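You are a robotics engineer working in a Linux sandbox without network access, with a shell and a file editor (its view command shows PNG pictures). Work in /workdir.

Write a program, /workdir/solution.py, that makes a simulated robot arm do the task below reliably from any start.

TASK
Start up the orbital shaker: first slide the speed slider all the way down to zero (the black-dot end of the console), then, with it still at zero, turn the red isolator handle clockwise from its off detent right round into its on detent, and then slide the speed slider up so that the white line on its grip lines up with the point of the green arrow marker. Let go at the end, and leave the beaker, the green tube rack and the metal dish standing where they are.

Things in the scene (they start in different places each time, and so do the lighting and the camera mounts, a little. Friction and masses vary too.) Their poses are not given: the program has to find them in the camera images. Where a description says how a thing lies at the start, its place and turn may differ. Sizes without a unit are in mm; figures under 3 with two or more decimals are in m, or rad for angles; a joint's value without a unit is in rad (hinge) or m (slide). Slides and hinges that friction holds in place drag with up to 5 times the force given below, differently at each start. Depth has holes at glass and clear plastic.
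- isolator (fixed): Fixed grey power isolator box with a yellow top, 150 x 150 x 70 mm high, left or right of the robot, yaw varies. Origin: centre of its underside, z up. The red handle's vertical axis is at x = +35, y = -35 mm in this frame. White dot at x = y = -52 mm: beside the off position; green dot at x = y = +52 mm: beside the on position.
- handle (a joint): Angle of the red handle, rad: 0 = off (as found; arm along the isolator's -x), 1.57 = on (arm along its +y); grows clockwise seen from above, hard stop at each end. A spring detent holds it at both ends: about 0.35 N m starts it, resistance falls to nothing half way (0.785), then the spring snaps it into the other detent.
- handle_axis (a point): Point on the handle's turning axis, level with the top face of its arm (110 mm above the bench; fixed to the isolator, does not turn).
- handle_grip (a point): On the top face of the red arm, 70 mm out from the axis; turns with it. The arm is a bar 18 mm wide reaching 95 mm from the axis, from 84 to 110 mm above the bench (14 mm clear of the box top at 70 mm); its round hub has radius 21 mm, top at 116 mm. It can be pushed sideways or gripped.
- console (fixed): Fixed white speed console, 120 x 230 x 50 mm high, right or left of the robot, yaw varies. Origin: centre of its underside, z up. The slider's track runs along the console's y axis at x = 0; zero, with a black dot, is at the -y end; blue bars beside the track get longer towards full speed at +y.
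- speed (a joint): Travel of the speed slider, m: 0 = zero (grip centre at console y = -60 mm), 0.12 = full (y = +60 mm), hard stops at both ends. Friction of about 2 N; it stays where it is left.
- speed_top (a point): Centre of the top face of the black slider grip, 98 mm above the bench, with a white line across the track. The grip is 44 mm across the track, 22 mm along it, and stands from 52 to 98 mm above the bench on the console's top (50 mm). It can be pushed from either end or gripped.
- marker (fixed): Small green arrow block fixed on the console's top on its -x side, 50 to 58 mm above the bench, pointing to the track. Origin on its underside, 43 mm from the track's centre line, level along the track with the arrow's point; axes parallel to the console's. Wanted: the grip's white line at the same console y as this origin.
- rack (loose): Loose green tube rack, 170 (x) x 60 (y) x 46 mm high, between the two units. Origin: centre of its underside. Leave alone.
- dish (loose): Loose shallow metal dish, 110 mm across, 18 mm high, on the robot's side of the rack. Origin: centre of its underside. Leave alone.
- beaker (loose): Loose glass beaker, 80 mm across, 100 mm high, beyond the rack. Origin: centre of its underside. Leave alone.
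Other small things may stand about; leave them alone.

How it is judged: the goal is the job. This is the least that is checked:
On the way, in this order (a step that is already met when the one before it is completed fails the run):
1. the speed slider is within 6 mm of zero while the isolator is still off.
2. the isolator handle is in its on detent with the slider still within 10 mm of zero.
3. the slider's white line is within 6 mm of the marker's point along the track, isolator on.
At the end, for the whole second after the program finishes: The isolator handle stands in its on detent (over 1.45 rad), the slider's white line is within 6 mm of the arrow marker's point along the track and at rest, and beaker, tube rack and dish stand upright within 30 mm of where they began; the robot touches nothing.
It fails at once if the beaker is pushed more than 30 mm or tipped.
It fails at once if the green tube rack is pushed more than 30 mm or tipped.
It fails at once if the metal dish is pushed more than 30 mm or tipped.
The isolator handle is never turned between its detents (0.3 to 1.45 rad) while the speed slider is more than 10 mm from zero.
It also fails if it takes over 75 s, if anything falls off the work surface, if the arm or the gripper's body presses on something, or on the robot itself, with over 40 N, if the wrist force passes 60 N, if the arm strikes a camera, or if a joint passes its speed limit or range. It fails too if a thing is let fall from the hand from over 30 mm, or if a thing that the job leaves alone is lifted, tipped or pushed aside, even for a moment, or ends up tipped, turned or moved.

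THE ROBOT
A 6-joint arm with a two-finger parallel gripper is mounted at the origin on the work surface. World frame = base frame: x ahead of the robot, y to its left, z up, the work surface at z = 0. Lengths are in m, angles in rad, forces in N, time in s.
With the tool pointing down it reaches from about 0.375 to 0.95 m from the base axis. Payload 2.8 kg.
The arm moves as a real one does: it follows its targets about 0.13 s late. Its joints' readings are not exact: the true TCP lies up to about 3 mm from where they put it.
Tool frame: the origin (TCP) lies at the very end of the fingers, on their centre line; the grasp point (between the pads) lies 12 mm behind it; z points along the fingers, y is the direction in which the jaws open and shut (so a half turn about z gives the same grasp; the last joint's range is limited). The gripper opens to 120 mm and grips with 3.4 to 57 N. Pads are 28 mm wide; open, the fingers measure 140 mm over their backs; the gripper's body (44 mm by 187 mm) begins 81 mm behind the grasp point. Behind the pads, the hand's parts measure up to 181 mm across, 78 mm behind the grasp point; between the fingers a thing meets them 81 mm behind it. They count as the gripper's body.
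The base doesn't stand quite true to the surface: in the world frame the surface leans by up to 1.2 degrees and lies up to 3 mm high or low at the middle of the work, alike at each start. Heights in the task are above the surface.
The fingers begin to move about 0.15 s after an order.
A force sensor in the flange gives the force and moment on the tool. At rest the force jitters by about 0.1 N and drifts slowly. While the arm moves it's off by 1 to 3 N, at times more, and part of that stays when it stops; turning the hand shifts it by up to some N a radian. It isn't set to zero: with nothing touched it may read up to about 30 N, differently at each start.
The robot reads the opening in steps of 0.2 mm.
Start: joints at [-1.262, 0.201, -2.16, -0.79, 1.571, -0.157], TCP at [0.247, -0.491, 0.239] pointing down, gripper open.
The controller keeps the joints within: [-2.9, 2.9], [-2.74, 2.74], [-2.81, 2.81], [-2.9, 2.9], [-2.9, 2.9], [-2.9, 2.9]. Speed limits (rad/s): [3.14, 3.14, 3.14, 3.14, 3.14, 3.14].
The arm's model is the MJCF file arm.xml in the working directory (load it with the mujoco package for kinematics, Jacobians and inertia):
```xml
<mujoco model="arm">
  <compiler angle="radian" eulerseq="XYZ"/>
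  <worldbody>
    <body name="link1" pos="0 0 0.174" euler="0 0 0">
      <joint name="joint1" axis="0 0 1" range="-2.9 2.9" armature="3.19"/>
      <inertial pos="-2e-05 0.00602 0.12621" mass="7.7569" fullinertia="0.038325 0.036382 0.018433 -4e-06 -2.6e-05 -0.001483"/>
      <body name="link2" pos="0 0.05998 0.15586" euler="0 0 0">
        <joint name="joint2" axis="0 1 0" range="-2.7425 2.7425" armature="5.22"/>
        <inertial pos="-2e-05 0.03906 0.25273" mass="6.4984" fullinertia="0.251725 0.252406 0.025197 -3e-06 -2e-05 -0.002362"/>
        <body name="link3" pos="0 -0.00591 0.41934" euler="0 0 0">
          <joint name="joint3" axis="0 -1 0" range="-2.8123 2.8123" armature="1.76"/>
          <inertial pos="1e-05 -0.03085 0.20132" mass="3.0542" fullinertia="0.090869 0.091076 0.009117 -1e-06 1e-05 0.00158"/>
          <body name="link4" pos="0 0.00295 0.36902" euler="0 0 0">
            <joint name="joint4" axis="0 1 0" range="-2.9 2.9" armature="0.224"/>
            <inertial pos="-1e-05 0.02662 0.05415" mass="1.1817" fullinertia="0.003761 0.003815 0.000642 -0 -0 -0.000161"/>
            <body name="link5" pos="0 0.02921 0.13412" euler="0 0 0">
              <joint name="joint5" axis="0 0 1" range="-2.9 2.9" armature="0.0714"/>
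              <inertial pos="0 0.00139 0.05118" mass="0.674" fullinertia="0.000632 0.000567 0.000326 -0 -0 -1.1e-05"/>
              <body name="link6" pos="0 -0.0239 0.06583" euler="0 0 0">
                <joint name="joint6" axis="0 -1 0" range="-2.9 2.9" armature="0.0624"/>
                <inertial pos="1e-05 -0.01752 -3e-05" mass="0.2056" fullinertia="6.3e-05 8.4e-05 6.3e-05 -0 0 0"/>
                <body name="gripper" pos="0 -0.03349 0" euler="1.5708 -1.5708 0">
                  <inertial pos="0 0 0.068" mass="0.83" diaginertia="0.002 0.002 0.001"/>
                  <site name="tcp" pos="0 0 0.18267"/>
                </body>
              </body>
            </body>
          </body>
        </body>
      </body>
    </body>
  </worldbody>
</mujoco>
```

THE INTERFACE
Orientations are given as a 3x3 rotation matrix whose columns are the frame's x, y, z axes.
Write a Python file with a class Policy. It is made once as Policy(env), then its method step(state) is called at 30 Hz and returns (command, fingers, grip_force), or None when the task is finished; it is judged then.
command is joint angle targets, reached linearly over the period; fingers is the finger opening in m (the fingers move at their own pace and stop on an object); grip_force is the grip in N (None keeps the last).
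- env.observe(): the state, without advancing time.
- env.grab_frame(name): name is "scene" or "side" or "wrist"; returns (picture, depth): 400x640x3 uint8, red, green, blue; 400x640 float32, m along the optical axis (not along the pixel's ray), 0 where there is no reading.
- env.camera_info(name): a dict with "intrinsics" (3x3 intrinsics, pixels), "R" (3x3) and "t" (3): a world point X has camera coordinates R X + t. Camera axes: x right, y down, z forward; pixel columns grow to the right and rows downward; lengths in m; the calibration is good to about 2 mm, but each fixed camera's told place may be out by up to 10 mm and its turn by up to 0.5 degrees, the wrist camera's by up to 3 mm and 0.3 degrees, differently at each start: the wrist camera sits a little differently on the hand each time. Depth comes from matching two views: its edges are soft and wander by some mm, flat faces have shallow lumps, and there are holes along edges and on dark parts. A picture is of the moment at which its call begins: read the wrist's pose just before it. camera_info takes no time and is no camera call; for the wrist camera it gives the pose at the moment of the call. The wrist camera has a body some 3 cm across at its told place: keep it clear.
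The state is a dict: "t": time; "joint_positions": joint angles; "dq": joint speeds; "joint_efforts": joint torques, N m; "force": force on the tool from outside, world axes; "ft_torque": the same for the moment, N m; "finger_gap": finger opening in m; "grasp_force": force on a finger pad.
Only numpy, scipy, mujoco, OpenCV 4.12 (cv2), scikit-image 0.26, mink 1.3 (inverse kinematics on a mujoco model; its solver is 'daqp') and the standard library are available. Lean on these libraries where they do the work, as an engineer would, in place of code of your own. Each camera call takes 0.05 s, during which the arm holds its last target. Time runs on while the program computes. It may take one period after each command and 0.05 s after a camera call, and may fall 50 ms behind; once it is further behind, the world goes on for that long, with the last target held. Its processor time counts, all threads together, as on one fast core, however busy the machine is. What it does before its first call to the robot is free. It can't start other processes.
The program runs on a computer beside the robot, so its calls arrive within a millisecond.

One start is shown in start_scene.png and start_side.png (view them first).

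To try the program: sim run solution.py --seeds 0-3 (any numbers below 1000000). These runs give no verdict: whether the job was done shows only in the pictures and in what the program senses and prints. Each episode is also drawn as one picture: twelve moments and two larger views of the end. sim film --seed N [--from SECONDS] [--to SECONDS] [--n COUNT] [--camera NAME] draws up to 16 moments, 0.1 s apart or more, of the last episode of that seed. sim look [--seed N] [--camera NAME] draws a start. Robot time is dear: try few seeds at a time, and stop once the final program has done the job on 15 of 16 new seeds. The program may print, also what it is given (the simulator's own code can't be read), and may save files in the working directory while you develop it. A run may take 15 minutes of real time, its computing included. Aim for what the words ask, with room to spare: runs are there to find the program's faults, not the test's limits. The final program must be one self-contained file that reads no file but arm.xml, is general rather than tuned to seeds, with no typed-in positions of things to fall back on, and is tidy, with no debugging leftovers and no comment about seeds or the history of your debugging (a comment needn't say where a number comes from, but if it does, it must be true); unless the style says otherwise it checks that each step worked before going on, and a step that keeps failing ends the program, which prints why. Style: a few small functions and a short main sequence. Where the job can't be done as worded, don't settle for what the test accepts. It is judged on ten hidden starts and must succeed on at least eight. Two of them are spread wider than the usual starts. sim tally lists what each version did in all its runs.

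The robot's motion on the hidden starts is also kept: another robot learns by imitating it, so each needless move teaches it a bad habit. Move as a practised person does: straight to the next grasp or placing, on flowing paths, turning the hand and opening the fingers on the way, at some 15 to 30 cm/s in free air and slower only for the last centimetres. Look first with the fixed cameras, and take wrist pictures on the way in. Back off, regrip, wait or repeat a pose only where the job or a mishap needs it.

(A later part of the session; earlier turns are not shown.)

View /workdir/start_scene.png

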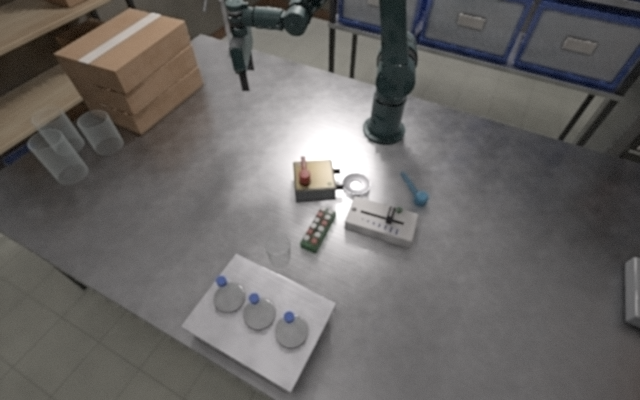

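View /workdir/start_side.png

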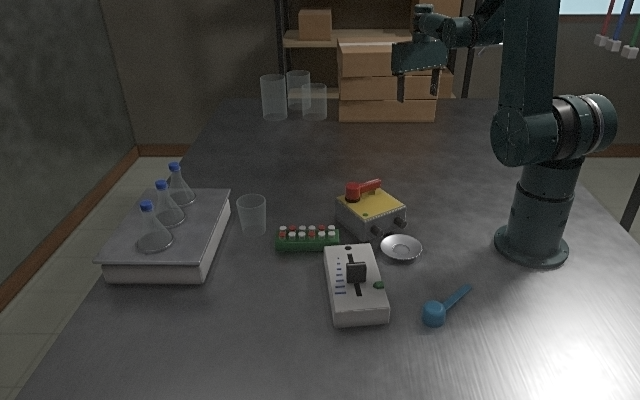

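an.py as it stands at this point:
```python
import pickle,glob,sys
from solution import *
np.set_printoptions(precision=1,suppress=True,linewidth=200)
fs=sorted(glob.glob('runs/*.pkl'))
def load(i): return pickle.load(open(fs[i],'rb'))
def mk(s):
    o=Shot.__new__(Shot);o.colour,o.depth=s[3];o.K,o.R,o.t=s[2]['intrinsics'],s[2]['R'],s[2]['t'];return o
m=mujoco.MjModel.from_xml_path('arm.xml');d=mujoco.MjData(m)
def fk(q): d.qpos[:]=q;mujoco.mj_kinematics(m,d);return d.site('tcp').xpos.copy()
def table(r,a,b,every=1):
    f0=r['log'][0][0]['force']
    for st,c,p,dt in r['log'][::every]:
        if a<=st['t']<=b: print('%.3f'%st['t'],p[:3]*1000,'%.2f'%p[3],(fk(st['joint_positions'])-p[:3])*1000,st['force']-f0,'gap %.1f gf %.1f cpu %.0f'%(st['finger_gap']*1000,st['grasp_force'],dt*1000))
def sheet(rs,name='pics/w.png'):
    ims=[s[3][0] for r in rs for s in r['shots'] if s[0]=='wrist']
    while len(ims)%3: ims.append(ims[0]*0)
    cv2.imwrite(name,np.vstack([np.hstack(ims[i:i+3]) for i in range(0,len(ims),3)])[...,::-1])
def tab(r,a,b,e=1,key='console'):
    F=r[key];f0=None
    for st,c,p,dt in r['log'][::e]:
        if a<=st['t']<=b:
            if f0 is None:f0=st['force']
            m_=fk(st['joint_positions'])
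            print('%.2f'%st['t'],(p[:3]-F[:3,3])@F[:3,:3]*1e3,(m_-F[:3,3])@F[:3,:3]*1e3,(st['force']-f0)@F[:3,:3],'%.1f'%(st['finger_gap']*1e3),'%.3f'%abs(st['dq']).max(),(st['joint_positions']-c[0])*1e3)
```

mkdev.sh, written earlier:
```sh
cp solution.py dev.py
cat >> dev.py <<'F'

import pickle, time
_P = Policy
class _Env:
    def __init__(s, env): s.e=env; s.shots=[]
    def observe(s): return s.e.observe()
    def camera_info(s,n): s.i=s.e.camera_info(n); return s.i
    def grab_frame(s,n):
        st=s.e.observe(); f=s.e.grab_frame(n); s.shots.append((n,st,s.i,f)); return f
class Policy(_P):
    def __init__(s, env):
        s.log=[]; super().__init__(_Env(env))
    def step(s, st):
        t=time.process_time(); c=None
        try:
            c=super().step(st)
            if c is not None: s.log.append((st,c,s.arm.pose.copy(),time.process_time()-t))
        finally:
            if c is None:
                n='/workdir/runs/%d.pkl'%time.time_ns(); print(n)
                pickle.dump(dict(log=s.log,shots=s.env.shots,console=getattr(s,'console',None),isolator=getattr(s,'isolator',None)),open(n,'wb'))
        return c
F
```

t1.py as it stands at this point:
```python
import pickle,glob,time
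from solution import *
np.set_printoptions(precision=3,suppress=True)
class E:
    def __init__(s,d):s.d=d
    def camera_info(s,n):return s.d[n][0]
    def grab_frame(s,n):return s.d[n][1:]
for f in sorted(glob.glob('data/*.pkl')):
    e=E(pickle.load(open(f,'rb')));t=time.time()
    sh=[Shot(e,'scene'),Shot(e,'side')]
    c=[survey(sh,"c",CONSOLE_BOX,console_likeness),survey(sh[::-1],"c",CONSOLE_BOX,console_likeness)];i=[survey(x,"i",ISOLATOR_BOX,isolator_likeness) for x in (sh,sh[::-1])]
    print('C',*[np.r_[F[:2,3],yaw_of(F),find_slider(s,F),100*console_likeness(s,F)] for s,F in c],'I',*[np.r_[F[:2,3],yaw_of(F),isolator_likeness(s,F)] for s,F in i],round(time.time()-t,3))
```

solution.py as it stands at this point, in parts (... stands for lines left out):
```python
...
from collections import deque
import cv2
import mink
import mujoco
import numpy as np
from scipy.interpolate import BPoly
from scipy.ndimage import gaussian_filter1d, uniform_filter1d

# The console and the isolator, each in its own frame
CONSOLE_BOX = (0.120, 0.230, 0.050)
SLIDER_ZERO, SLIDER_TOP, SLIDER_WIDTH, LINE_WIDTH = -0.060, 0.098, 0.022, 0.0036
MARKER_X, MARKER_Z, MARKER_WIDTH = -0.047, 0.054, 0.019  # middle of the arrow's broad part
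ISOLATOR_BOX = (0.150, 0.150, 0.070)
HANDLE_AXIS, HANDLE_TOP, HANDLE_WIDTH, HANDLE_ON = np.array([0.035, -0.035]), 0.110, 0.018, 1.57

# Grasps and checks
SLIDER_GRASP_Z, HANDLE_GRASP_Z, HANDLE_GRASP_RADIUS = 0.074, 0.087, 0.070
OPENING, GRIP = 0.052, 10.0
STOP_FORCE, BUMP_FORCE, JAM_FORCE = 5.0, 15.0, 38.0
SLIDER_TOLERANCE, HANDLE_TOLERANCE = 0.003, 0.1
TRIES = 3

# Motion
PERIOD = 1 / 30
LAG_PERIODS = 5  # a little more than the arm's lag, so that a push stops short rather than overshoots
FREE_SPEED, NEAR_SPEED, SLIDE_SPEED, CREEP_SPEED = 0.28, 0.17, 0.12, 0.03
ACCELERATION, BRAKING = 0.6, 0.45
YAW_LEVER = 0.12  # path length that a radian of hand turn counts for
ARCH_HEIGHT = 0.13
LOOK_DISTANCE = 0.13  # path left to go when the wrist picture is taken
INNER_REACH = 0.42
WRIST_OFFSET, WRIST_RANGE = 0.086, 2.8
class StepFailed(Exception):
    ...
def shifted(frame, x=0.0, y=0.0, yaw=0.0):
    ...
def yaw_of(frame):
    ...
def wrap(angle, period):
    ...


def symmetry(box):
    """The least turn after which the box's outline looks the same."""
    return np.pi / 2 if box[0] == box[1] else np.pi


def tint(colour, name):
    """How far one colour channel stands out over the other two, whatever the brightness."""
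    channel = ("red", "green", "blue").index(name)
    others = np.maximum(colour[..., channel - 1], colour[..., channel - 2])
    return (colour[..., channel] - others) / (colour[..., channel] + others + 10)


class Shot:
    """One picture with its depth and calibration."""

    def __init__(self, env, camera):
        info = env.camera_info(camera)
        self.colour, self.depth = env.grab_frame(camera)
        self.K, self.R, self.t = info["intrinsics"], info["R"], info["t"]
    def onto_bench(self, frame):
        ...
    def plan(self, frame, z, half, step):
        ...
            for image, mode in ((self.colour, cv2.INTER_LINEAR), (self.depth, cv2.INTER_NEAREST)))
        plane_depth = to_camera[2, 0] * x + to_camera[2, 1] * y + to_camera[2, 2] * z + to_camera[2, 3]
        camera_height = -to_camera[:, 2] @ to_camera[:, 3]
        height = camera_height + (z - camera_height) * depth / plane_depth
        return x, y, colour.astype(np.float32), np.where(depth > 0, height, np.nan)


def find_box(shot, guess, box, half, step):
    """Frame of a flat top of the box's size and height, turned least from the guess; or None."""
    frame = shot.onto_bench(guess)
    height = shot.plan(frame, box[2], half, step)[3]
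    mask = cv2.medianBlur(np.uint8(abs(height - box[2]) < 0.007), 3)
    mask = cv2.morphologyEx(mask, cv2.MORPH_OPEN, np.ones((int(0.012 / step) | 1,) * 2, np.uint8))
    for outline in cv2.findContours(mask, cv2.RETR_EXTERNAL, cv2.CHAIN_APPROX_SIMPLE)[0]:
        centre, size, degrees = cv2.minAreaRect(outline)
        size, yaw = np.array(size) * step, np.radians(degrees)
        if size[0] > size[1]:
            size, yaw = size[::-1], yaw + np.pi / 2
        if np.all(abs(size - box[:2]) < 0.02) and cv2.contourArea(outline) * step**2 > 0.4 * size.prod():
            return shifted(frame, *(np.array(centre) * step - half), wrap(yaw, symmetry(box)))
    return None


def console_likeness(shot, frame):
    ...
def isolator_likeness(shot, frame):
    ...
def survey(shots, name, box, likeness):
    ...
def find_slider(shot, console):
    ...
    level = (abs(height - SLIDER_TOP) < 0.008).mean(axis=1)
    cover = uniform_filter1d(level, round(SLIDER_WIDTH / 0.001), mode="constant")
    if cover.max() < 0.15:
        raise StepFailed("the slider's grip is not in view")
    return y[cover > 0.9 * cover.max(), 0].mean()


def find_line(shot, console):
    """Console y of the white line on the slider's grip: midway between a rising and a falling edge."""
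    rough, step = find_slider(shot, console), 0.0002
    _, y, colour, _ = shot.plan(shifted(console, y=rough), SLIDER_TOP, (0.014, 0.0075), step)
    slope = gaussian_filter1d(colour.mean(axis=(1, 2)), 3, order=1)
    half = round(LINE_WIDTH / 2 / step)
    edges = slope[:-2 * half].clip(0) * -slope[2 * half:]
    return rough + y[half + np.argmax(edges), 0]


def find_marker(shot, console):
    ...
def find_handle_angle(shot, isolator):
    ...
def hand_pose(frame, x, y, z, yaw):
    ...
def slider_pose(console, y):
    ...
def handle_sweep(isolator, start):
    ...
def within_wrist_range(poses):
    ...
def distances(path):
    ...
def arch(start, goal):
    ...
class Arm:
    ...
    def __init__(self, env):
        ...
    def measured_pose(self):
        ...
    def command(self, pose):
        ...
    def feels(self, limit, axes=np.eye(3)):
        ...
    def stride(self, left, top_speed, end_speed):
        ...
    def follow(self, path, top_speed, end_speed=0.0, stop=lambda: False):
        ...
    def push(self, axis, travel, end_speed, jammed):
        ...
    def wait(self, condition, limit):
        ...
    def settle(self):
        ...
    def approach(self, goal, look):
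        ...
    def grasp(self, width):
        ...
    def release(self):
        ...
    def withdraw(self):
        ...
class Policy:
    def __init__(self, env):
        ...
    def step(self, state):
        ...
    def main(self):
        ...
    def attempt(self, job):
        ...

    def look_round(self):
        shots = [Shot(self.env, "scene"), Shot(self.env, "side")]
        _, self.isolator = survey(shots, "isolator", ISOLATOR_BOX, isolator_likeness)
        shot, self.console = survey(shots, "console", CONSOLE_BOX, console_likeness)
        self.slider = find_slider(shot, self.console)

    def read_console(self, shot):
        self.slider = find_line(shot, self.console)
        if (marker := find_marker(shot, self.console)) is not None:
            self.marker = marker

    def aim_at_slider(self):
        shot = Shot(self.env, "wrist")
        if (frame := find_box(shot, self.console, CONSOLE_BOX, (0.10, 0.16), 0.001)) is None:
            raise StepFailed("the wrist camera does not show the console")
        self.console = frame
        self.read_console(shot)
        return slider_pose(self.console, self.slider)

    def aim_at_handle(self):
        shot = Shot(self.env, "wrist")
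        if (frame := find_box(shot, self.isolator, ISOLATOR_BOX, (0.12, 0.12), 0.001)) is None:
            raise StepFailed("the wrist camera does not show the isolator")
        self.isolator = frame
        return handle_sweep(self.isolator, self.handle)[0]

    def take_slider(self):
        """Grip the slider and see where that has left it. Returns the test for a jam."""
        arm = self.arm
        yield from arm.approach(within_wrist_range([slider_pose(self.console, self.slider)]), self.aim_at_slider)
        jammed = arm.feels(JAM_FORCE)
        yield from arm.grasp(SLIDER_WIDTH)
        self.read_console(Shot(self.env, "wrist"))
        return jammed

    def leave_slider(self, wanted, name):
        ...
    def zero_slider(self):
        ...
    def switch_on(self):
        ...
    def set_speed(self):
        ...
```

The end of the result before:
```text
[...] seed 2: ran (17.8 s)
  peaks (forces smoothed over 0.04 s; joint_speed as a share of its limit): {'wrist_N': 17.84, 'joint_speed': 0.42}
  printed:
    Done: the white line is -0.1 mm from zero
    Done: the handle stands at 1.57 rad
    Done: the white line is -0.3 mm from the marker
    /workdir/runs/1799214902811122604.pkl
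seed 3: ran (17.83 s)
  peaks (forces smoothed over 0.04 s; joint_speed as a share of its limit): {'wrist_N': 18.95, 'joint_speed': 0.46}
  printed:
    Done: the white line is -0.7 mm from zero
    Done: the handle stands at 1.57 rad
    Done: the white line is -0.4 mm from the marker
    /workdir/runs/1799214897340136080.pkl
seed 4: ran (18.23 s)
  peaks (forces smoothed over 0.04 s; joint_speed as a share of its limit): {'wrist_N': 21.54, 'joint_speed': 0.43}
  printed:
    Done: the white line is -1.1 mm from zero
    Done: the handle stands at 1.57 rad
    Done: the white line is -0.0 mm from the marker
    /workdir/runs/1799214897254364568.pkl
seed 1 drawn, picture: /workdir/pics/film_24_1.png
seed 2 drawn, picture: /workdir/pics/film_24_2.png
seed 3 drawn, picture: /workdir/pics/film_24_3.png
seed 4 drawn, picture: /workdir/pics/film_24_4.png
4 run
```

```bash
cd /workdir; python - <<'E'
from an import *
rs=[load(i) for i in range(-4,0)]
rows=[]
for r in rs:
    w=[s for s in r['shots'] if s[0]=='wrist']
    rows.append(np.hstack([cv2.resize(w[k][3][0],None,fx=.62,fy=.62) for k in (0,3,4,5,7)]))
    t=np.array([l[0]['t'] for l in r['log']]);dt=np.diff(t);print([(round(float(a),2),round(float(b),3)) for a,b in zip(t[:-1][dt>.04],dt[dt>.04])])
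cv2.imwrite('pics/w.png',np.vstack(rows)[...,::-1])
im=np.full((800,1800,3),255,np.uint8)
for k,r in enumerate(rs):
    t=np.array([l[0]['t'] for l in r['log']]);p=np.array([fk(l[0]['joint_positions']) for l in r['log']]);v=np.linalg.norm(np.diff(p,axis=0),axis=1)/np.diff(t)
    g=np.array([l[0]['finger_gap'] for l in r['log']]);y0=200*k+190
    for a,b,c in ((t[1:],v*550,(0,0,0)),(t,p[:,2]*550,(255,0,0)),(t,g*1000,(0,160,0))):
        cv2.polylines(im,[np.int32(np.c_[a*98,y0-b])],False,c)
    cv2.line(im,(0,y0),(1800,y0),(200,200,200))
cv2.imwrite('pics/p.png',im)
E
```

View /workdir/pics/w.png

View /workdir/pics/p.png

```text
[(0.0, 0.133), (1.73, 0.083), (3.02, 0.083), (4.7, 0.083), (7.12, 0.083), (10.47, 0.083), (12.92, 0.083), (14.17, 0.083), (15.98, 0.083)]
[(0.0, 0.133), (3.03, 0.083), (4.25, 0.083), (5.83, 0.083), (7.82, 0.083), (11.17, 0.083), (12.85, 0.083), (14.1, 0.083), (15.58, 0.083)]
[(0.0, 0.133), (3.57, 0.083), (4.78, 0.083), (6.5, 0.083), (8.92, 0.083), (12.23, 0.083), (14.35, 0.083), (15.6, 0.083), (17.25, 0.083)]
[(0.0, 0.133), (1.9, 0.083), (3.12, 0.083), (4.7, 0.083), (7.05, 0.083), (10.33, 0.083), (12.82, 0.083), (14.07, 0.083), (15.55, 0.083)]
```

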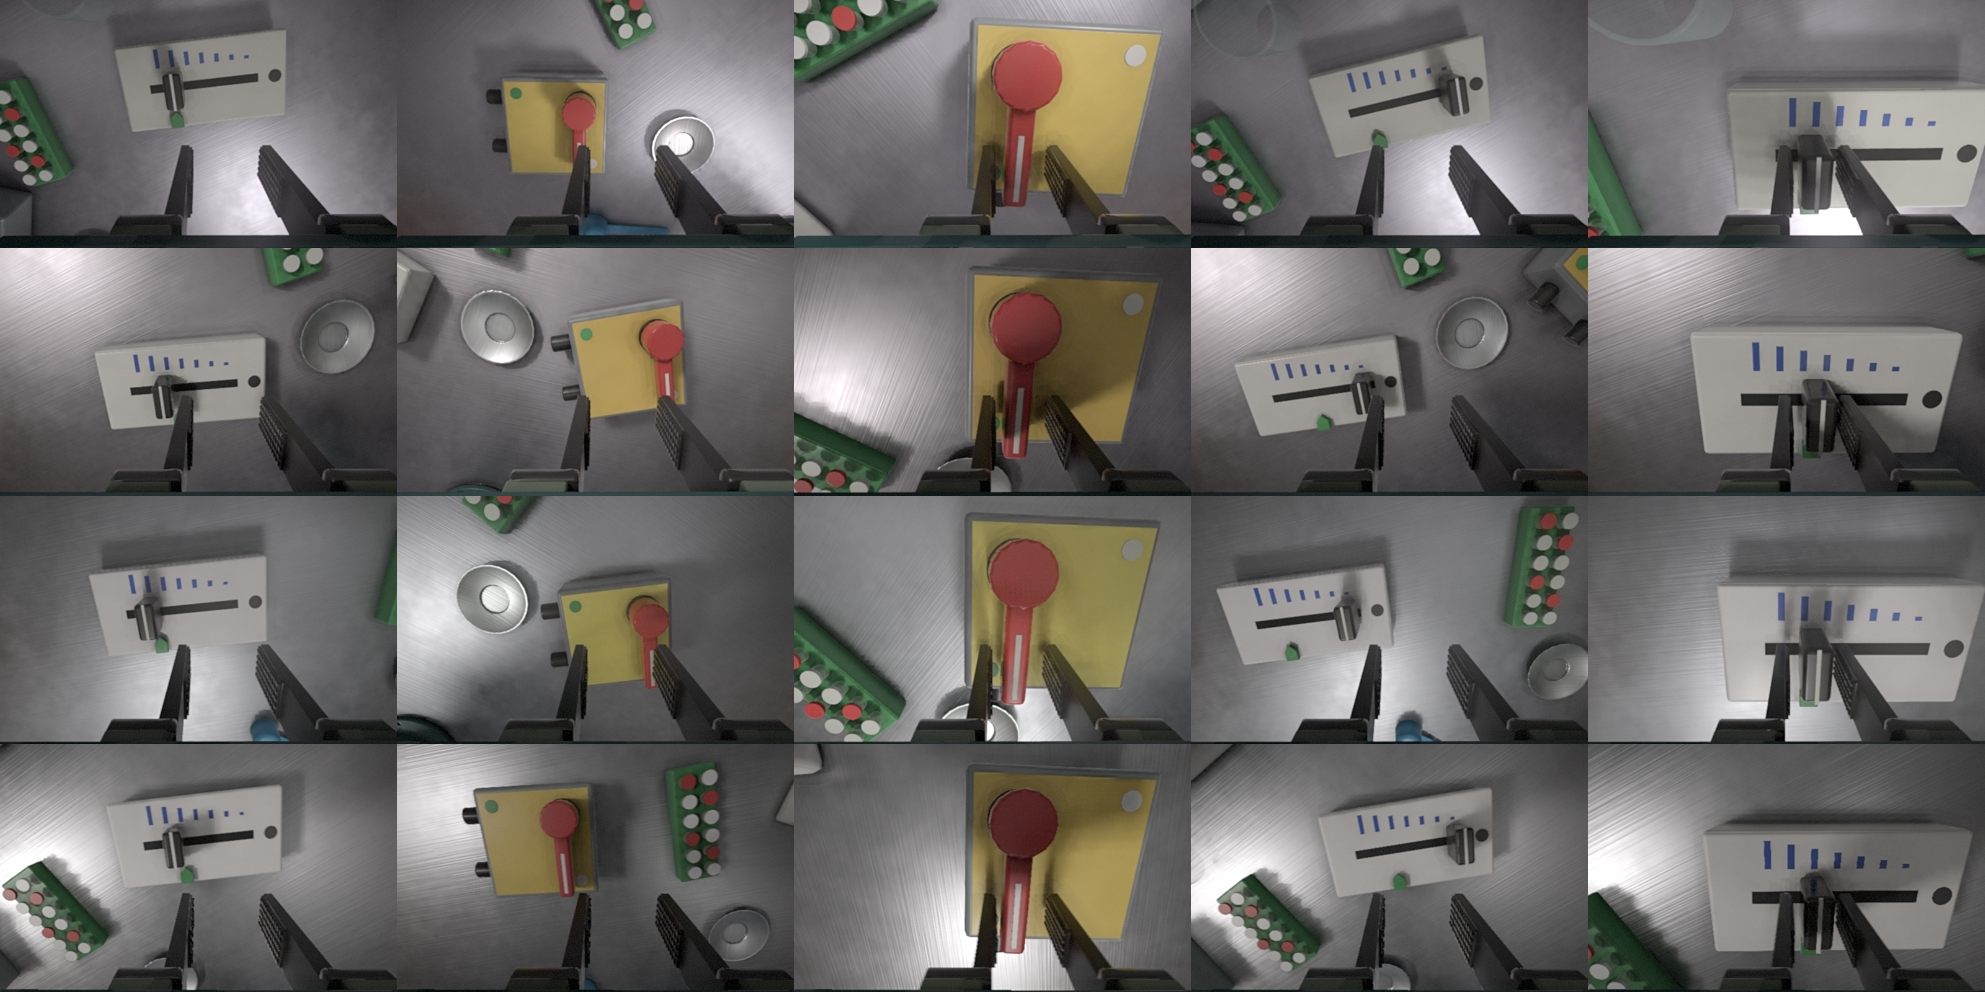

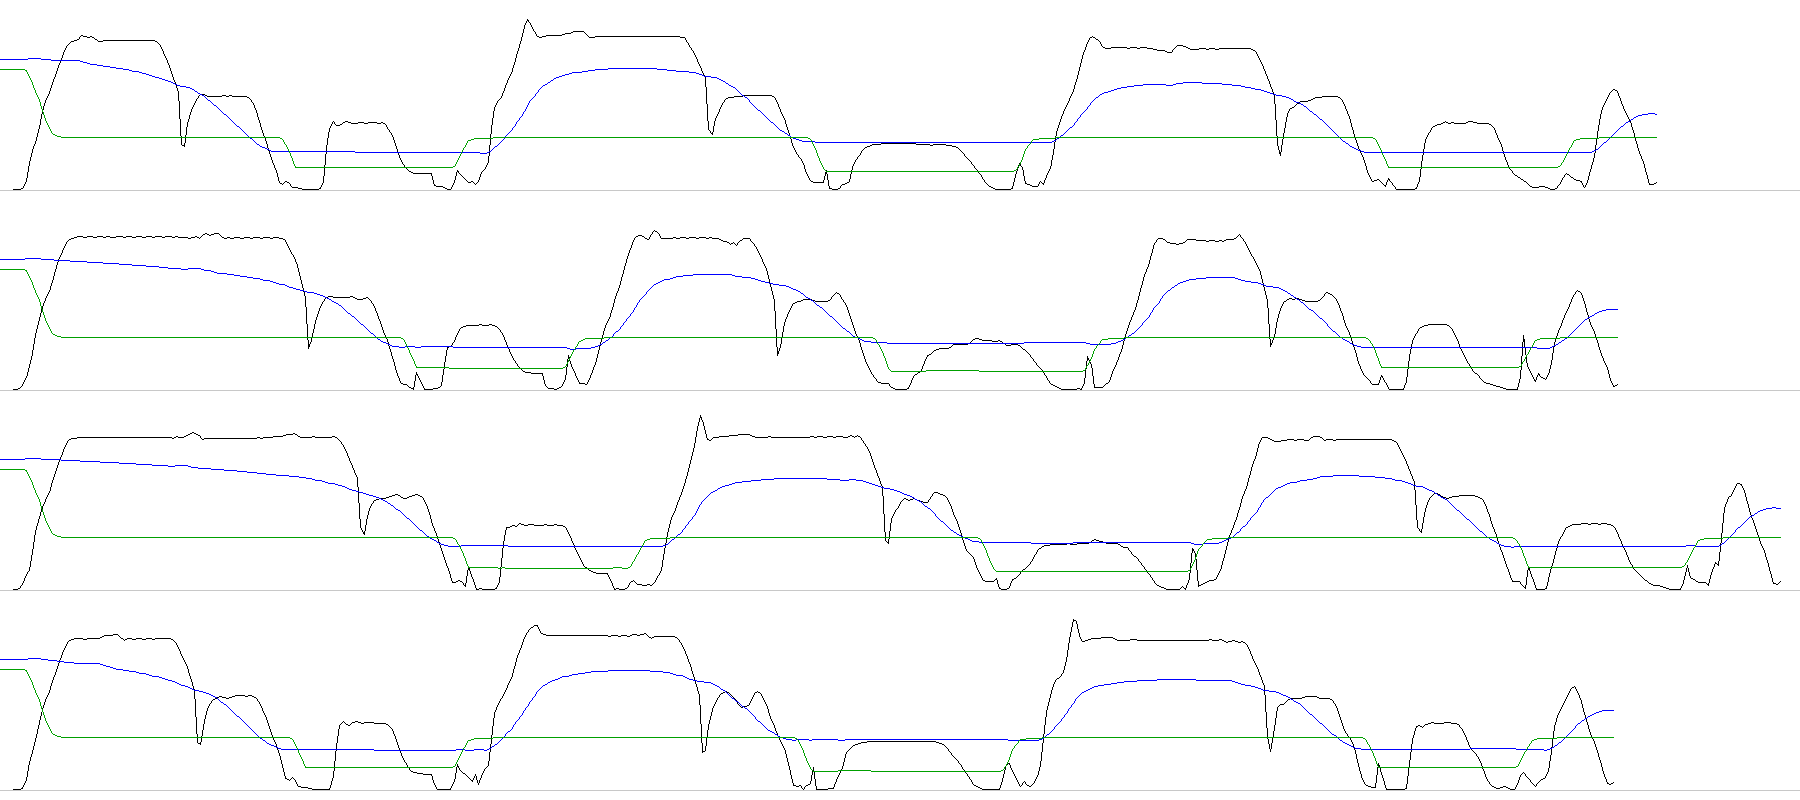

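```bash
cd /workdir; python - <<'E'
s=open('solution.py').read()
def rep(a,b):
    global s
    assert a in s,a
    s=s.replace(a,b)
a=s.index('def find_box');b=s.index('def find_line')
s=s[:a]+'''def find_boxes(shot, guess, box, half, step):
    """Frames of the flat tops of the box's size and height round the guess, each turned least from it."""
    frame = shot.onto_bench(guess)
    height = shot.plan(frame, box[2], half, step)[3]
    mask = cv2.medianBlur(np.uint8(abs(height - box[2]) < 0.007), 3)
    mask = cv2.morphologyEx(mask, cv2.MORPH_OPEN, np.ones((3, 3), np.uint8))
    for outline in cv2.findContours(mask, cv2.RETR_EXTERNAL, cv2.CHAIN_APPROX_SIMPLE)[0]:
        centre, size, degrees = cv2.minAreaRect(outline)
        size, yaw = np.array(size) * step, np.radians(degrees)
        if size[0] > size[1]:
            size, yaw = size[::-1], yaw + np.pi / 2
        filled = cv2.contourArea(outline) * step**2 > 0.4 * size.prod()
        if filled and np.all(abs(size - box[:2]) < 0.008 + 3 * step):
            yield shifted(frame, *(np.array(centre) * step - half), wrap(yaw, symmetry(box)))


def console_likeness(shot, frame):
    """High when the track's -y end has the black dot and its +y end is blank."""
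    dot, blank = (shot.plan(shifted(frame, y=y), CONSOLE_BOX[2], (0.006, 0.006), 0.002)[2].mean()
                  for y in (DOT_Y, -DOT_Y))
    return (blank - dot) / (blank + dot + 10)


def isolator_likeness(shot, frame):
    """High when there is red where the handle's arm lies in its off detent."""
    arm = shifted(frame, HANDLE_AXIS[0] - 0.04, HANDLE_AXIS[1])
    return tint(shot.plan(arm, HANDLE_TOP - 0.005, (0.05, 0.008), 0.002)[2], "red").mean()


def survey(shots, name, box, likeness):
    """Search the arm's reach for a unit. Returns the first shot that shows it and its frame there."""
    for shot in shots:
        options = [shifted(frame, yaw=yaw)
                   for frame in find_boxes(shot, shifted(np.eye(4), x=0.55), box, (0.44, 0.76), 0.004)
                   for yaw in np.arange(0, 2 * np.pi, symmetry(box))]
        scores = [likeness(shot, option) for option in options]
        if max(scores, default=0) > 0.04:
            return shot, options[np.argmax(scores)]
    raise StepFailed(f"the fixed cameras do not show the {name}")


def refine(shot, name, box, guess):
    """A unit's frame from a wrist picture."""
    frame = next(find_boxes(shot, guess, box, np.add(box[:2], 0.09) / 2, 0.00125), None)
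    if frame is None:
        raise StepFailed(f"the wrist camera does not show the {name}")
    return frame


def find_slider(shot, console):
    """Console y of the slider's grip, from its height; a finger may hide part of it."""
    _, y, _, height = shot.plan(console, SLIDER_TOP, (0.016, 0.08), 0.001)
    level, lower = abs(height - SLIDER_TOP) < 0.008, height < SLIDER_TOP - 0.025
    fit = uniform_filter1d(level.mean(axis=1) - lower.mean(axis=1), round(SLIDER_WIDTH / 0.001))
    if fit.max() < 0.1:
        raise StepFailed("the slider's grip is not in view")
    return y[fit > 0.9 * fit.max(), 0].mean()


'''+s[b:]
rep("CONSOLE_BOX = (0.120, 0.230, 0.050)\n","CONSOLE_BOX, DOT_Y = (0.120, 0.230, 0.050), -0.098\n")
a=s.index('    def read_console');b=s.index('    def take_slider')
s=s[:a]+'''    def note_marker(self, shot):
        """Keep the latest full sight of the marker."""
        if (marker := find_marker(shot, self.console)) is not None:
            self.marker = marker

    def read_slider(self):
        shot = Shot(self.env, "wrist")
        self.slider = find_line(shot, self.console)
        return shot

    def aim_at_slider(self):
        shot = Shot(self.env, "wrist")
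        self.console = refine(shot, "console", CONSOLE_BOX, self.console)
        self.slider = find_slider(shot, self.console)
        self.note_marker(shot)
        return slider_pose(self.console, self.slider)

    def aim_at_handle(self):
        self.isolator = refine(Shot(self.env, "wrist"), "isolator", ISOLATOR_BOX, self.isolator)
        return handle_sweep(self.isolator, self.handle)[0]

'''+s[b:]
rep('''    def read_slider(self):
        shot = Shot(self.env, "wrist")
        self.slider = find_line(shot, self.console)
        return shot

''','')
rep('''        self.read_console(Shot(self.env, "wrist"))
''','''        shot = Shot(self.env, "wrist")
        self.slider = find_line(shot, self.console)
        self.note_marker(shot)
''')
open('solution.py','w').write(s)
E
cat > t1.py <<'E'
import pickle,glob,time
from solution import *
np.set_printoptions(precision=3,suppress=True,linewidth=220)
class E:
    def __init__(s,d):s.d=d
    def camera_info(s,n):return s.d[n][0]
    def grab_frame(s,n):return s.d[n][1:]
for f in sorted(glob.glob('data/*.pkl')):
    e=E(pickle.load(open(f,'rb')))
    for s in [Shot(e,'scene'),Shot(e,'side')]:
        for box,lk in ((CONSOLE_BOX,console_likeness),(ISOLATOR_BOX,isolator_likeness)):
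            n=len(list(find_boxes(s,shifted(np.eye(4),x=.55),box,(.44,.76),.004)))
            try:
                F=survey([s],'x',box,lk)[1]
                sc=[lk(s,shifted(F,yaw=y)) for y in np.arange(0,6.28,symmetry(box))]
                print(n,np.r_[yaw_of(F),sc[0],max(sc[1:]),[find_slider(s,F)] if lk is console_likeness else []],end=' ')
            except StepFailed as x: print(n,'FAIL',x,end=' ')
    print()
s=Shot(e,'scene');h=s.plan(s.onto_bench(shifted(np.eye(4),x=.93)),.08,(.05,.1),.004)[3];print('shaker',np.nanmedian(h))
E
python t1.py; cat > t4.py <<'E'
from an import *
for i in range(-6,0):
    r=load(i);w=[mk(s) for s in r['shots'] if s[0]=='wrist']
    for k in (0,1,2,5,6):
        s=w[k];C=r['console']
        try:
            F=refine(s,'c',CONSOLE_BOX,shifted(C,.012,-.01,.06));D=np.linalg.inv(C)@F
            print(np.r_[D[:2,3]*1e3,np.degrees(yaw_of(D)),find_slider(s,F)*1e3,find_line(s,F)*1e3,(find_marker(s,F) or 0)*1e3],end='')
        except StepFailed as e:print(k,'fail',end='')
    C=r['isolator'];F=refine(w[3],'i',ISOLATOR_BOX,shifted(C,.012,-.01,.06));D=np.linalg.inv(C)@F
    x,y,c,h=w[3].plan(shifted(F,*HANDLE_AXIS),.116,(.04,.04),.0005);m=(abs(h-.116)<.003)&(np.hypot(x,y)<.03)
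    print('\n   iso',np.r_[D[:2,3]*1e3,np.degrees(yaw_of(D))],'hub',np.r_[x[m].mean(),y[m].mean()]*1e3,find_handle_angle(w[4],F))
E
python t4.py
```

```text
1 [-0.1    0.238 -0.238  0.038] 1 [0.625 0.233 0.138] 1 [-0.097  0.266 -0.266  0.041] 1 [0.625 0.409 0.233] 
1 [ 0.218  0.188 -0.188 -0.018] 1 [-0.     0.181  0.111] 1 [ 0.23   0.413 -0.413 -0.016] 1 [-0.     0.372  0.239] 
1 [-0.464  0.184 -0.184  0.029] 1 [-0.136  0.21   0.148] 1 [-0.464  0.081 -0.081  0.03 ] 1 [-0.08   0.347  0.247] 
1 [-0.349  0.192 -0.192  0.027] 1 [0.359 0.226 0.161] 1 [-0.338  0.257 -0.257  0.025] 1 [0.387 0.379 0.26 ] 
1 [-0.464  0.214 -0.214  0.055] 1 [-0.095  0.269  0.177] 1 [-0.474  0.166 -0.166  0.054] 1 [-0.039  0.369  0.314] 
1 [-0.313  0.165 -0.165  0.04 ] 1 [-0.709  0.137  0.093] 1 FAIL the fixed cameras do not show the x 1 [-0.656  0.323  0.185] 
1 [-0.165  0.087 -0.087  0.054] 1 [0.165 0.114 0.079] 1 FAIL the fixed cameras do not show the x 1 [0.165 0.362 0.264] 
1 [-0.142  0.054 -0.054 -0.006] 1 [-0.     0.185  0.107] 1 [-0.108  0.272 -0.272 -0.003] 1 [-0.053  0.229  0.168] 
1 [ 0.322  0.179 -0.179  0.014] 1 [-0.785  0.267  0.186] 1 [ 0.322  0.288 -0.288  0.016] 1 [-0.742  0.322  0.206] 
1 [ 0.412  0.285 -0.285  0.039] 1 [-0.279  0.246  0.186] 1 [ 0.426  0.251 -0.251  0.046] 1 [-0.219  0.343  0.261] 
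1 [ 0.338  0.173 -0.173  0.037] 1 [-0.115  0.128  0.074] 1 [ 0.343  0.124 -0.124  0.036] 1 [-0.115  0.232  0.114] 
1 [-0.37   0.135 -0.135  0.003] 1 [-0.464  0.138  0.107] 1 [-0.363  0.114 -0.114 -0.002] 1 [-0.381  0.305  0.207] 
1 [ 2.755  0.109 -0.109  0.005] 1 [-0.303  0.165  0.099] 1 [ 2.753  0.12  -0.12  -0.   ] 1 [-0.273  0.254  0.163] 
1 [-0.513  0.22  -0.22   0.014] 1 [-0.227  0.266  0.177] 1 [-0.507  0.183 -0.183  0.017] 1 [-0.083  0.407  0.295] 
shaker 0.08352062031299506
[ -0.5  -0.5   0.  -17.  -17.3  38. ][  0.9  -0.8   0.1 -19.5 -18.2  37.5][  1.1  -1.4   0.1 -58.  -59.9  38. ][ -0.1   0.   -0.  -58.  -59.3  38.5][ -1.   -2.3   0.2 -53.5 -56.   41.3]
   iso [-0.1 -0.1  0.2] hub [-1.2  0.8] 1.5707963705062866
[-0.1 -1.2  0.  38.  39.5 34.3][ 0.5 -0.5 -0.1 38.5 39.2  0. ][  0.3  -1.3  -0.  -58.  -59.9  34.3][ -0.1  -1.8   0.2 -60.5 -58.8  35.5][  0.3  -1.3  -0.1 -60.  -59.5  34. ]
   iso [-0.5  0.5 -0.5] hub [-0.7  0.2] 1.5707963705062866
[-0.8 -0.3 -0.1 39.  38.9 43.5][ 0.4 -0.3 -0.3 37.5 38.2  0. ][  0.2  -0.5  -0.1 -59.  -60.5  43.8][ -0.7  -0.1   0.1 -57.5 -61.2  43.3][  0.5  -0.9  -0.1 -61.  -60.1  43.8]
   iso [-0.   0.1 -0.2] hub [-0.9  0.4] 1.5707963705062866
[-0.6  0.2  0.  23.5 24.4  0. ][-0.6  0.5  0.  23.  24.1  0. ][ -0.7  -0.2   0.1 -58.  -59.9  10.8][ -0.4  -0.4   0.1 -59.5 -58.8  11.5][ -0.7   0.2  -0.1 -60.5 -60.   10. ]
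   iso [ 0.1  0.4 -0.1] hub [-1.5 -0.1] 1.5707963705062866
[-0.2  1.2  0.  37.5 39.2 34. ][ 0.8  1.4 -0.3 38.5 39.2  0. ][  0.2   0.5  -0.1 -58.  -59.9  34.3][ -0.4   0.    0.1 -60.  -58.5  35.5][  0.1   0.8  -0.1 -60.  -59.5  33.8]
   iso [-0.5 -0.4  0.4] hub [-1.3  0.7] 1.5707963705062866
[-0.4 -0.5  0.1 30.  30.7 21.8][ 0.5  0.2  0.  28.  29.3  0. ][  0.8  -0.7   0.1 -58.  -59.9  21.5][  0.3  -0.1   0.  -57.5 -61.2  19.8][  0.2  -0.7  -0.2 -61.  -59.5  21.8]
   iso [-0.6 -0.2  0.4] hub [-1.2  1. ] 1.5707963705062866
```

```bash
cd /workdir; python - <<'E'
s=open('solution.py').read()
def rep(a,b):
    global s
    assert a in s,a
    s=s.replace(a,b)
a=s.index('def console_likeness');b=s.index('def isolator_likeness')
s=s[:a]+'''def console_likeness(shot, frame):
    """High when the frame's +x side, with the blue bars, is bluer than its -x side, with the green arrow."""
    x, _, colour, height = shot.plan(frame, CONSOLE_BOX[2], (0.054, 0.07), 0.002)
    blueness = (colour[..., 2] - colour[..., 1]) / (colour[..., 2] + colour[..., 1] + 10)
    on_top = abs(height - CONSOLE_BOX[2]) < 0.015
    if not on_top.any():
        return 0.0
    return np.mean((blueness - np.median(blueness[on_top])) * np.sign(x) * on_top)


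'''+s[b:]
rep("CONSOLE_BOX, DOT_Y = (0.120, 0.230, 0.050), -0.098\n","CONSOLE_BOX = (0.120, 0.230, 0.050)\n")
rep('''        scores = [likeness(shot, option) for option in options]
        if max(scores, default=0) > 0.04:
            return shot, options[np.argmax(scores)]
''','''        if options:
            return shot, max(options, key=lambda option: sum(
                likeness(view, view.onto_bench(option)) for view in shots))
''')
rep("SLIDER_TOLERANCE, HANDLE_TOLERANCE = 0.003,","SLIDER_TOLERANCE, HANDLE_TOLERANCE = 0.0035,")
open('solution.py','w').write(s)
E
sed -i 's/sc\[0\],max(sc\[1:\])/100*sc[0],100*max(sc[1:])/' t1.py; python t1.py
```

```text
1 [-0.1    0.292 -0.302  0.038] 1 [ 0.625 23.291 13.775] 1 [-0.097  1.108 -1.114  0.041] 1 [ 0.625 40.919 23.329] 
1 [ 0.218  0.435 -0.439 -0.018] 1 [-0.    18.062 11.145] 1 [ 0.23   0.955 -0.98  -0.016] 1 [-0.    37.159 23.868] 
1 [-0.464  0.432 -0.446  0.029] 1 [-0.136 21.005 14.816] 1 [-0.464  0.695 -0.728  0.03 ] 1 [-0.08  34.744 24.716] 
1 [-0.349  0.305 -0.328  0.027] 1 [ 0.359 22.563 16.121] 1 [-0.338  0.974 -0.993  0.025] 1 [ 0.387 37.895 26.026] 
1 [-0.464  0.335 -0.354  0.055] 1 [-0.095 26.946 17.713] 1 [-0.474  0.85  -0.864  0.054] 1 [-0.039 36.916 31.427] 
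1 [-0.313  0.322 -0.338  0.04 ] 1 [-0.709 13.672  9.34 ] 1 [-0.355  0.692 -0.716  0.039] 1 [-0.656 32.34  18.486] 
1 [-0.165  0.436 -0.456  0.054] 1 [ 0.165 11.432  7.897] 1 [-0.146  0.747 -0.778  0.051] 1 [ 0.165 36.15  26.391] 
1 [-0.142  0.122 -0.119 -0.006] 1 [-0.    18.52  10.709] 1 [-0.108  0.763 -0.784 -0.003] 1 [-0.053 22.892 16.773] 
1 [ 0.322  0.494 -0.511  0.014] 1 [-0.785 26.71  18.617] 1 [ 0.322  1.12  -1.135  0.016] 1 [-0.742 32.183 20.577] 
1 [ 0.412  0.479 -0.496  0.039] 1 [-0.279 24.611 18.551] 1 [ 0.426  0.818 -0.841  0.046] 1 [-0.219 34.277 26.068] 
1 [ 0.338  0.309 -0.31   0.037] 1 [-0.115 12.809  7.403] 1 [ 0.343  0.693 -0.714  0.036] 1 [-0.115 23.236 11.435] 
1 [-0.37   0.386 -0.396  0.003] 1 [-0.464 13.843 10.717] 1 [-0.363  0.735 -0.823 -0.002] 1 [-0.381 30.549 20.723] 
1 [-0.387  0.493 -0.506 -0.004] 1 [-0.303 16.486  9.865] 1 [-0.389  0.808 -0.81   0.002] 1 [-0.273 25.375 16.339] 
1 [-0.513  0.382 -0.394  0.014] 1 [-0.227 26.612 17.69 ] 1 [-0.507  0.988 -1.003  0.017] 1 [-0.083 40.74  29.478] 
shaker 0.08352062031299506
```

```bash
cd /workdir; python - <<'E'
s=open('solution.py').read()
a=s.index('def isolator_likeness');b=s.index('def survey')
s=s[:a]+'''def isolator_likeness(shot, frame):
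    """High when something red stands where the handle lies in its off detent."""
    arm = shifted(frame, HANDLE_AXIS[0] - 0.04, HANDLE_AXIS[1])
    _, _, colour, height = shot.plan(arm, HANDLE_TOP - 0.005, (0.055, 0.012), 0.002)
    return np.mean((tint(colour, "red") > 0.06) & (abs(height - HANDLE_TOP) < 0.015))


'''+s[b:]
a=s.index('def tint');b=s.index('class Shot')
s=s[:a]+'''def tint(colour, name):
    """How far one colour channel stands out over the other two, whatever the brightness."""
    channel = ("red", "green", "blue").index(name)
    others = np.maximum(colour[..., channel - 1], colour[..., channel - 2])
    return (colour[..., channel] - others) / (colour[..., channel] + others + 10)


'''+s[b:]
open('solution.py','w').write(s)
E
python t1.py;  bash mkdev.sh; sim run dev.py --seeds 5,7,8,12
```

```text
1 [-0.1    0.292 -0.302  0.038] 1 [ 0.625 75.275 35.027] 1 [-0.097  1.108 -1.114  0.041] 1 [ 0.625 87.5   40.522] 
1 [ 0.218  0.435 -0.439 -0.018] 1 [-0.    72.94  34.478] 1 [ 0.23   0.955 -0.98  -0.016] 1 [-0.    87.775 41.071] 
1 [-0.464  0.432 -0.446  0.029] 1 [-0.136 76.511 34.203] 1 [-0.464  0.695 -0.728  0.03 ] 1 [-0.08  96.841 40.247] 
1 [-0.349  0.305 -0.328  0.027] 1 [ 0.359 72.115 30.907] 1 [-0.338  0.974 -0.993  0.025] 1 [ 0.387 84.615 39.011] 
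1 [-0.464  0.335 -0.354  0.055] 1 [-0.095 83.654 36.126] 1 [-0.474  0.85  -0.864  0.054] 1 [-0.039 94.918 45.192] 
1 [-0.313  0.322 -0.338  0.04 ] 1 [-0.709 78.846 38.874] 1 [-0.355  0.692 -0.716  0.039] 1 [-0.656 88.736 40.247] 
1 [-0.165  0.436 -0.456  0.054] 1 [ 0.165 74.176 32.83 ] 1 [-0.146  0.747 -0.778  0.051] 1 [ 0.165 95.192 44.505] 
1 [-0.142  0.122 -0.119 -0.006] 1 [-0.    78.984 35.44 ] 1 [-0.108  0.763 -0.784 -0.003] 1 [-0.053 84.753 41.209] 
1 [ 0.322  0.494 -0.511  0.014] 1 [-0.785 57.005 31.868] 1 [ 0.322  1.12  -1.135  0.016] 1 [-0.742 92.582 42.72 ] 
1 [ 0.412  0.479 -0.496  0.039] 1 [-0.279 77.61  36.813] 1 [ 0.426  0.818 -0.841  0.046] 1 [-0.219 88.874 40.385] 
1 [ 0.338  0.309 -0.31   0.037] 1 [-0.115 74.313 33.242] 1 [ 0.343  0.693 -0.714  0.036] 1 [-0.115 76.236 37.637] 
1 [-0.37   0.386 -0.396  0.003] 1 [-0.464 82.555 37.225] 1 [-0.363  0.735 -0.823 -0.002] 1 [-0.381 91.621 47.802] 
1 [-0.387  0.493 -0.506 -0.004] 1 [-0.303 80.082 34.203] 1 [-0.389  0.808 -0.81   0.002] 1 [-0.273 93.269 41.346] 
1 [-0.513  0.382 -0.394  0.014] 1 [-0.227 78.571 39.286] 1 [-0.507  0.988 -1.003  0.017] 1 [-0.083 82.28  35.852] 
shaker 0.08352062031299506
seed 5: ran (19.0 s)
  peaks (forces smoothed over 0.04 s; joint_speed as a share of its limit): {'wrist_N': 21.25, 'joint_speed': 0.45}
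  printed:
    Done: the white line is -1.1 mm from zero
    Done: the handle stands at 1.57 rad
    Done: the white line is -0.3 mm from the marker
    /workdir/runs/1799215076270451317.pkl
seed 7: ran (18.6 s)
  peaks (forces smoothed over 0.04 s; joint_speed as a share of its limit): {'wrist_N': 21.95, 'joint_speed': 0.44}
  printed:
    Done: the white line is +0.3 mm from zero
    Done: the handle stands at 1.57 rad
    Done: the white line is -0.2 mm from the marker
    /workdir/runs/1799215075292733502.pkl
seed 8: ran (17.07 s)
  peaks (forces smoothed over 0.04 s; joint_speed as a share of its limit): {'wrist_N': 23.33, 'joint_speed': 0.43}
  printed:
    Done: the white line is +0.3 mm from zero
    Done: the handle stands at 1.57 rad
    Done: the white line is -0.1 mm from the marker
    /workdir/runs/1799215079519141225.pkl
seed 12: ran (18.78 s)
  peaks (forces smoothed over 0.04 s; joint_speed as a share of its limit): {'wrist_N': 18.27, 'joint_speed': 0.43}
  printed:
    Done: the white line is -0.2 mm from zero
    switch_on: the wrist camera does not show the isolator
    Done: the handle stands at 1.57 rad
    Done: the white line is -0.3 mm from the marker
    /workdir/runs/1799215076804480371.pkl
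seed 5 drawn, picture: /workdir/pics/film_28_5.png
seed 7 drawn, picture: /workdir/pics/film_28_7.png
seed 8 drawn, picture: /workdir/pics/film_28_8.png
seed 12 drawn, picture: /workdir/pics/film_28_12.png
4 run
```

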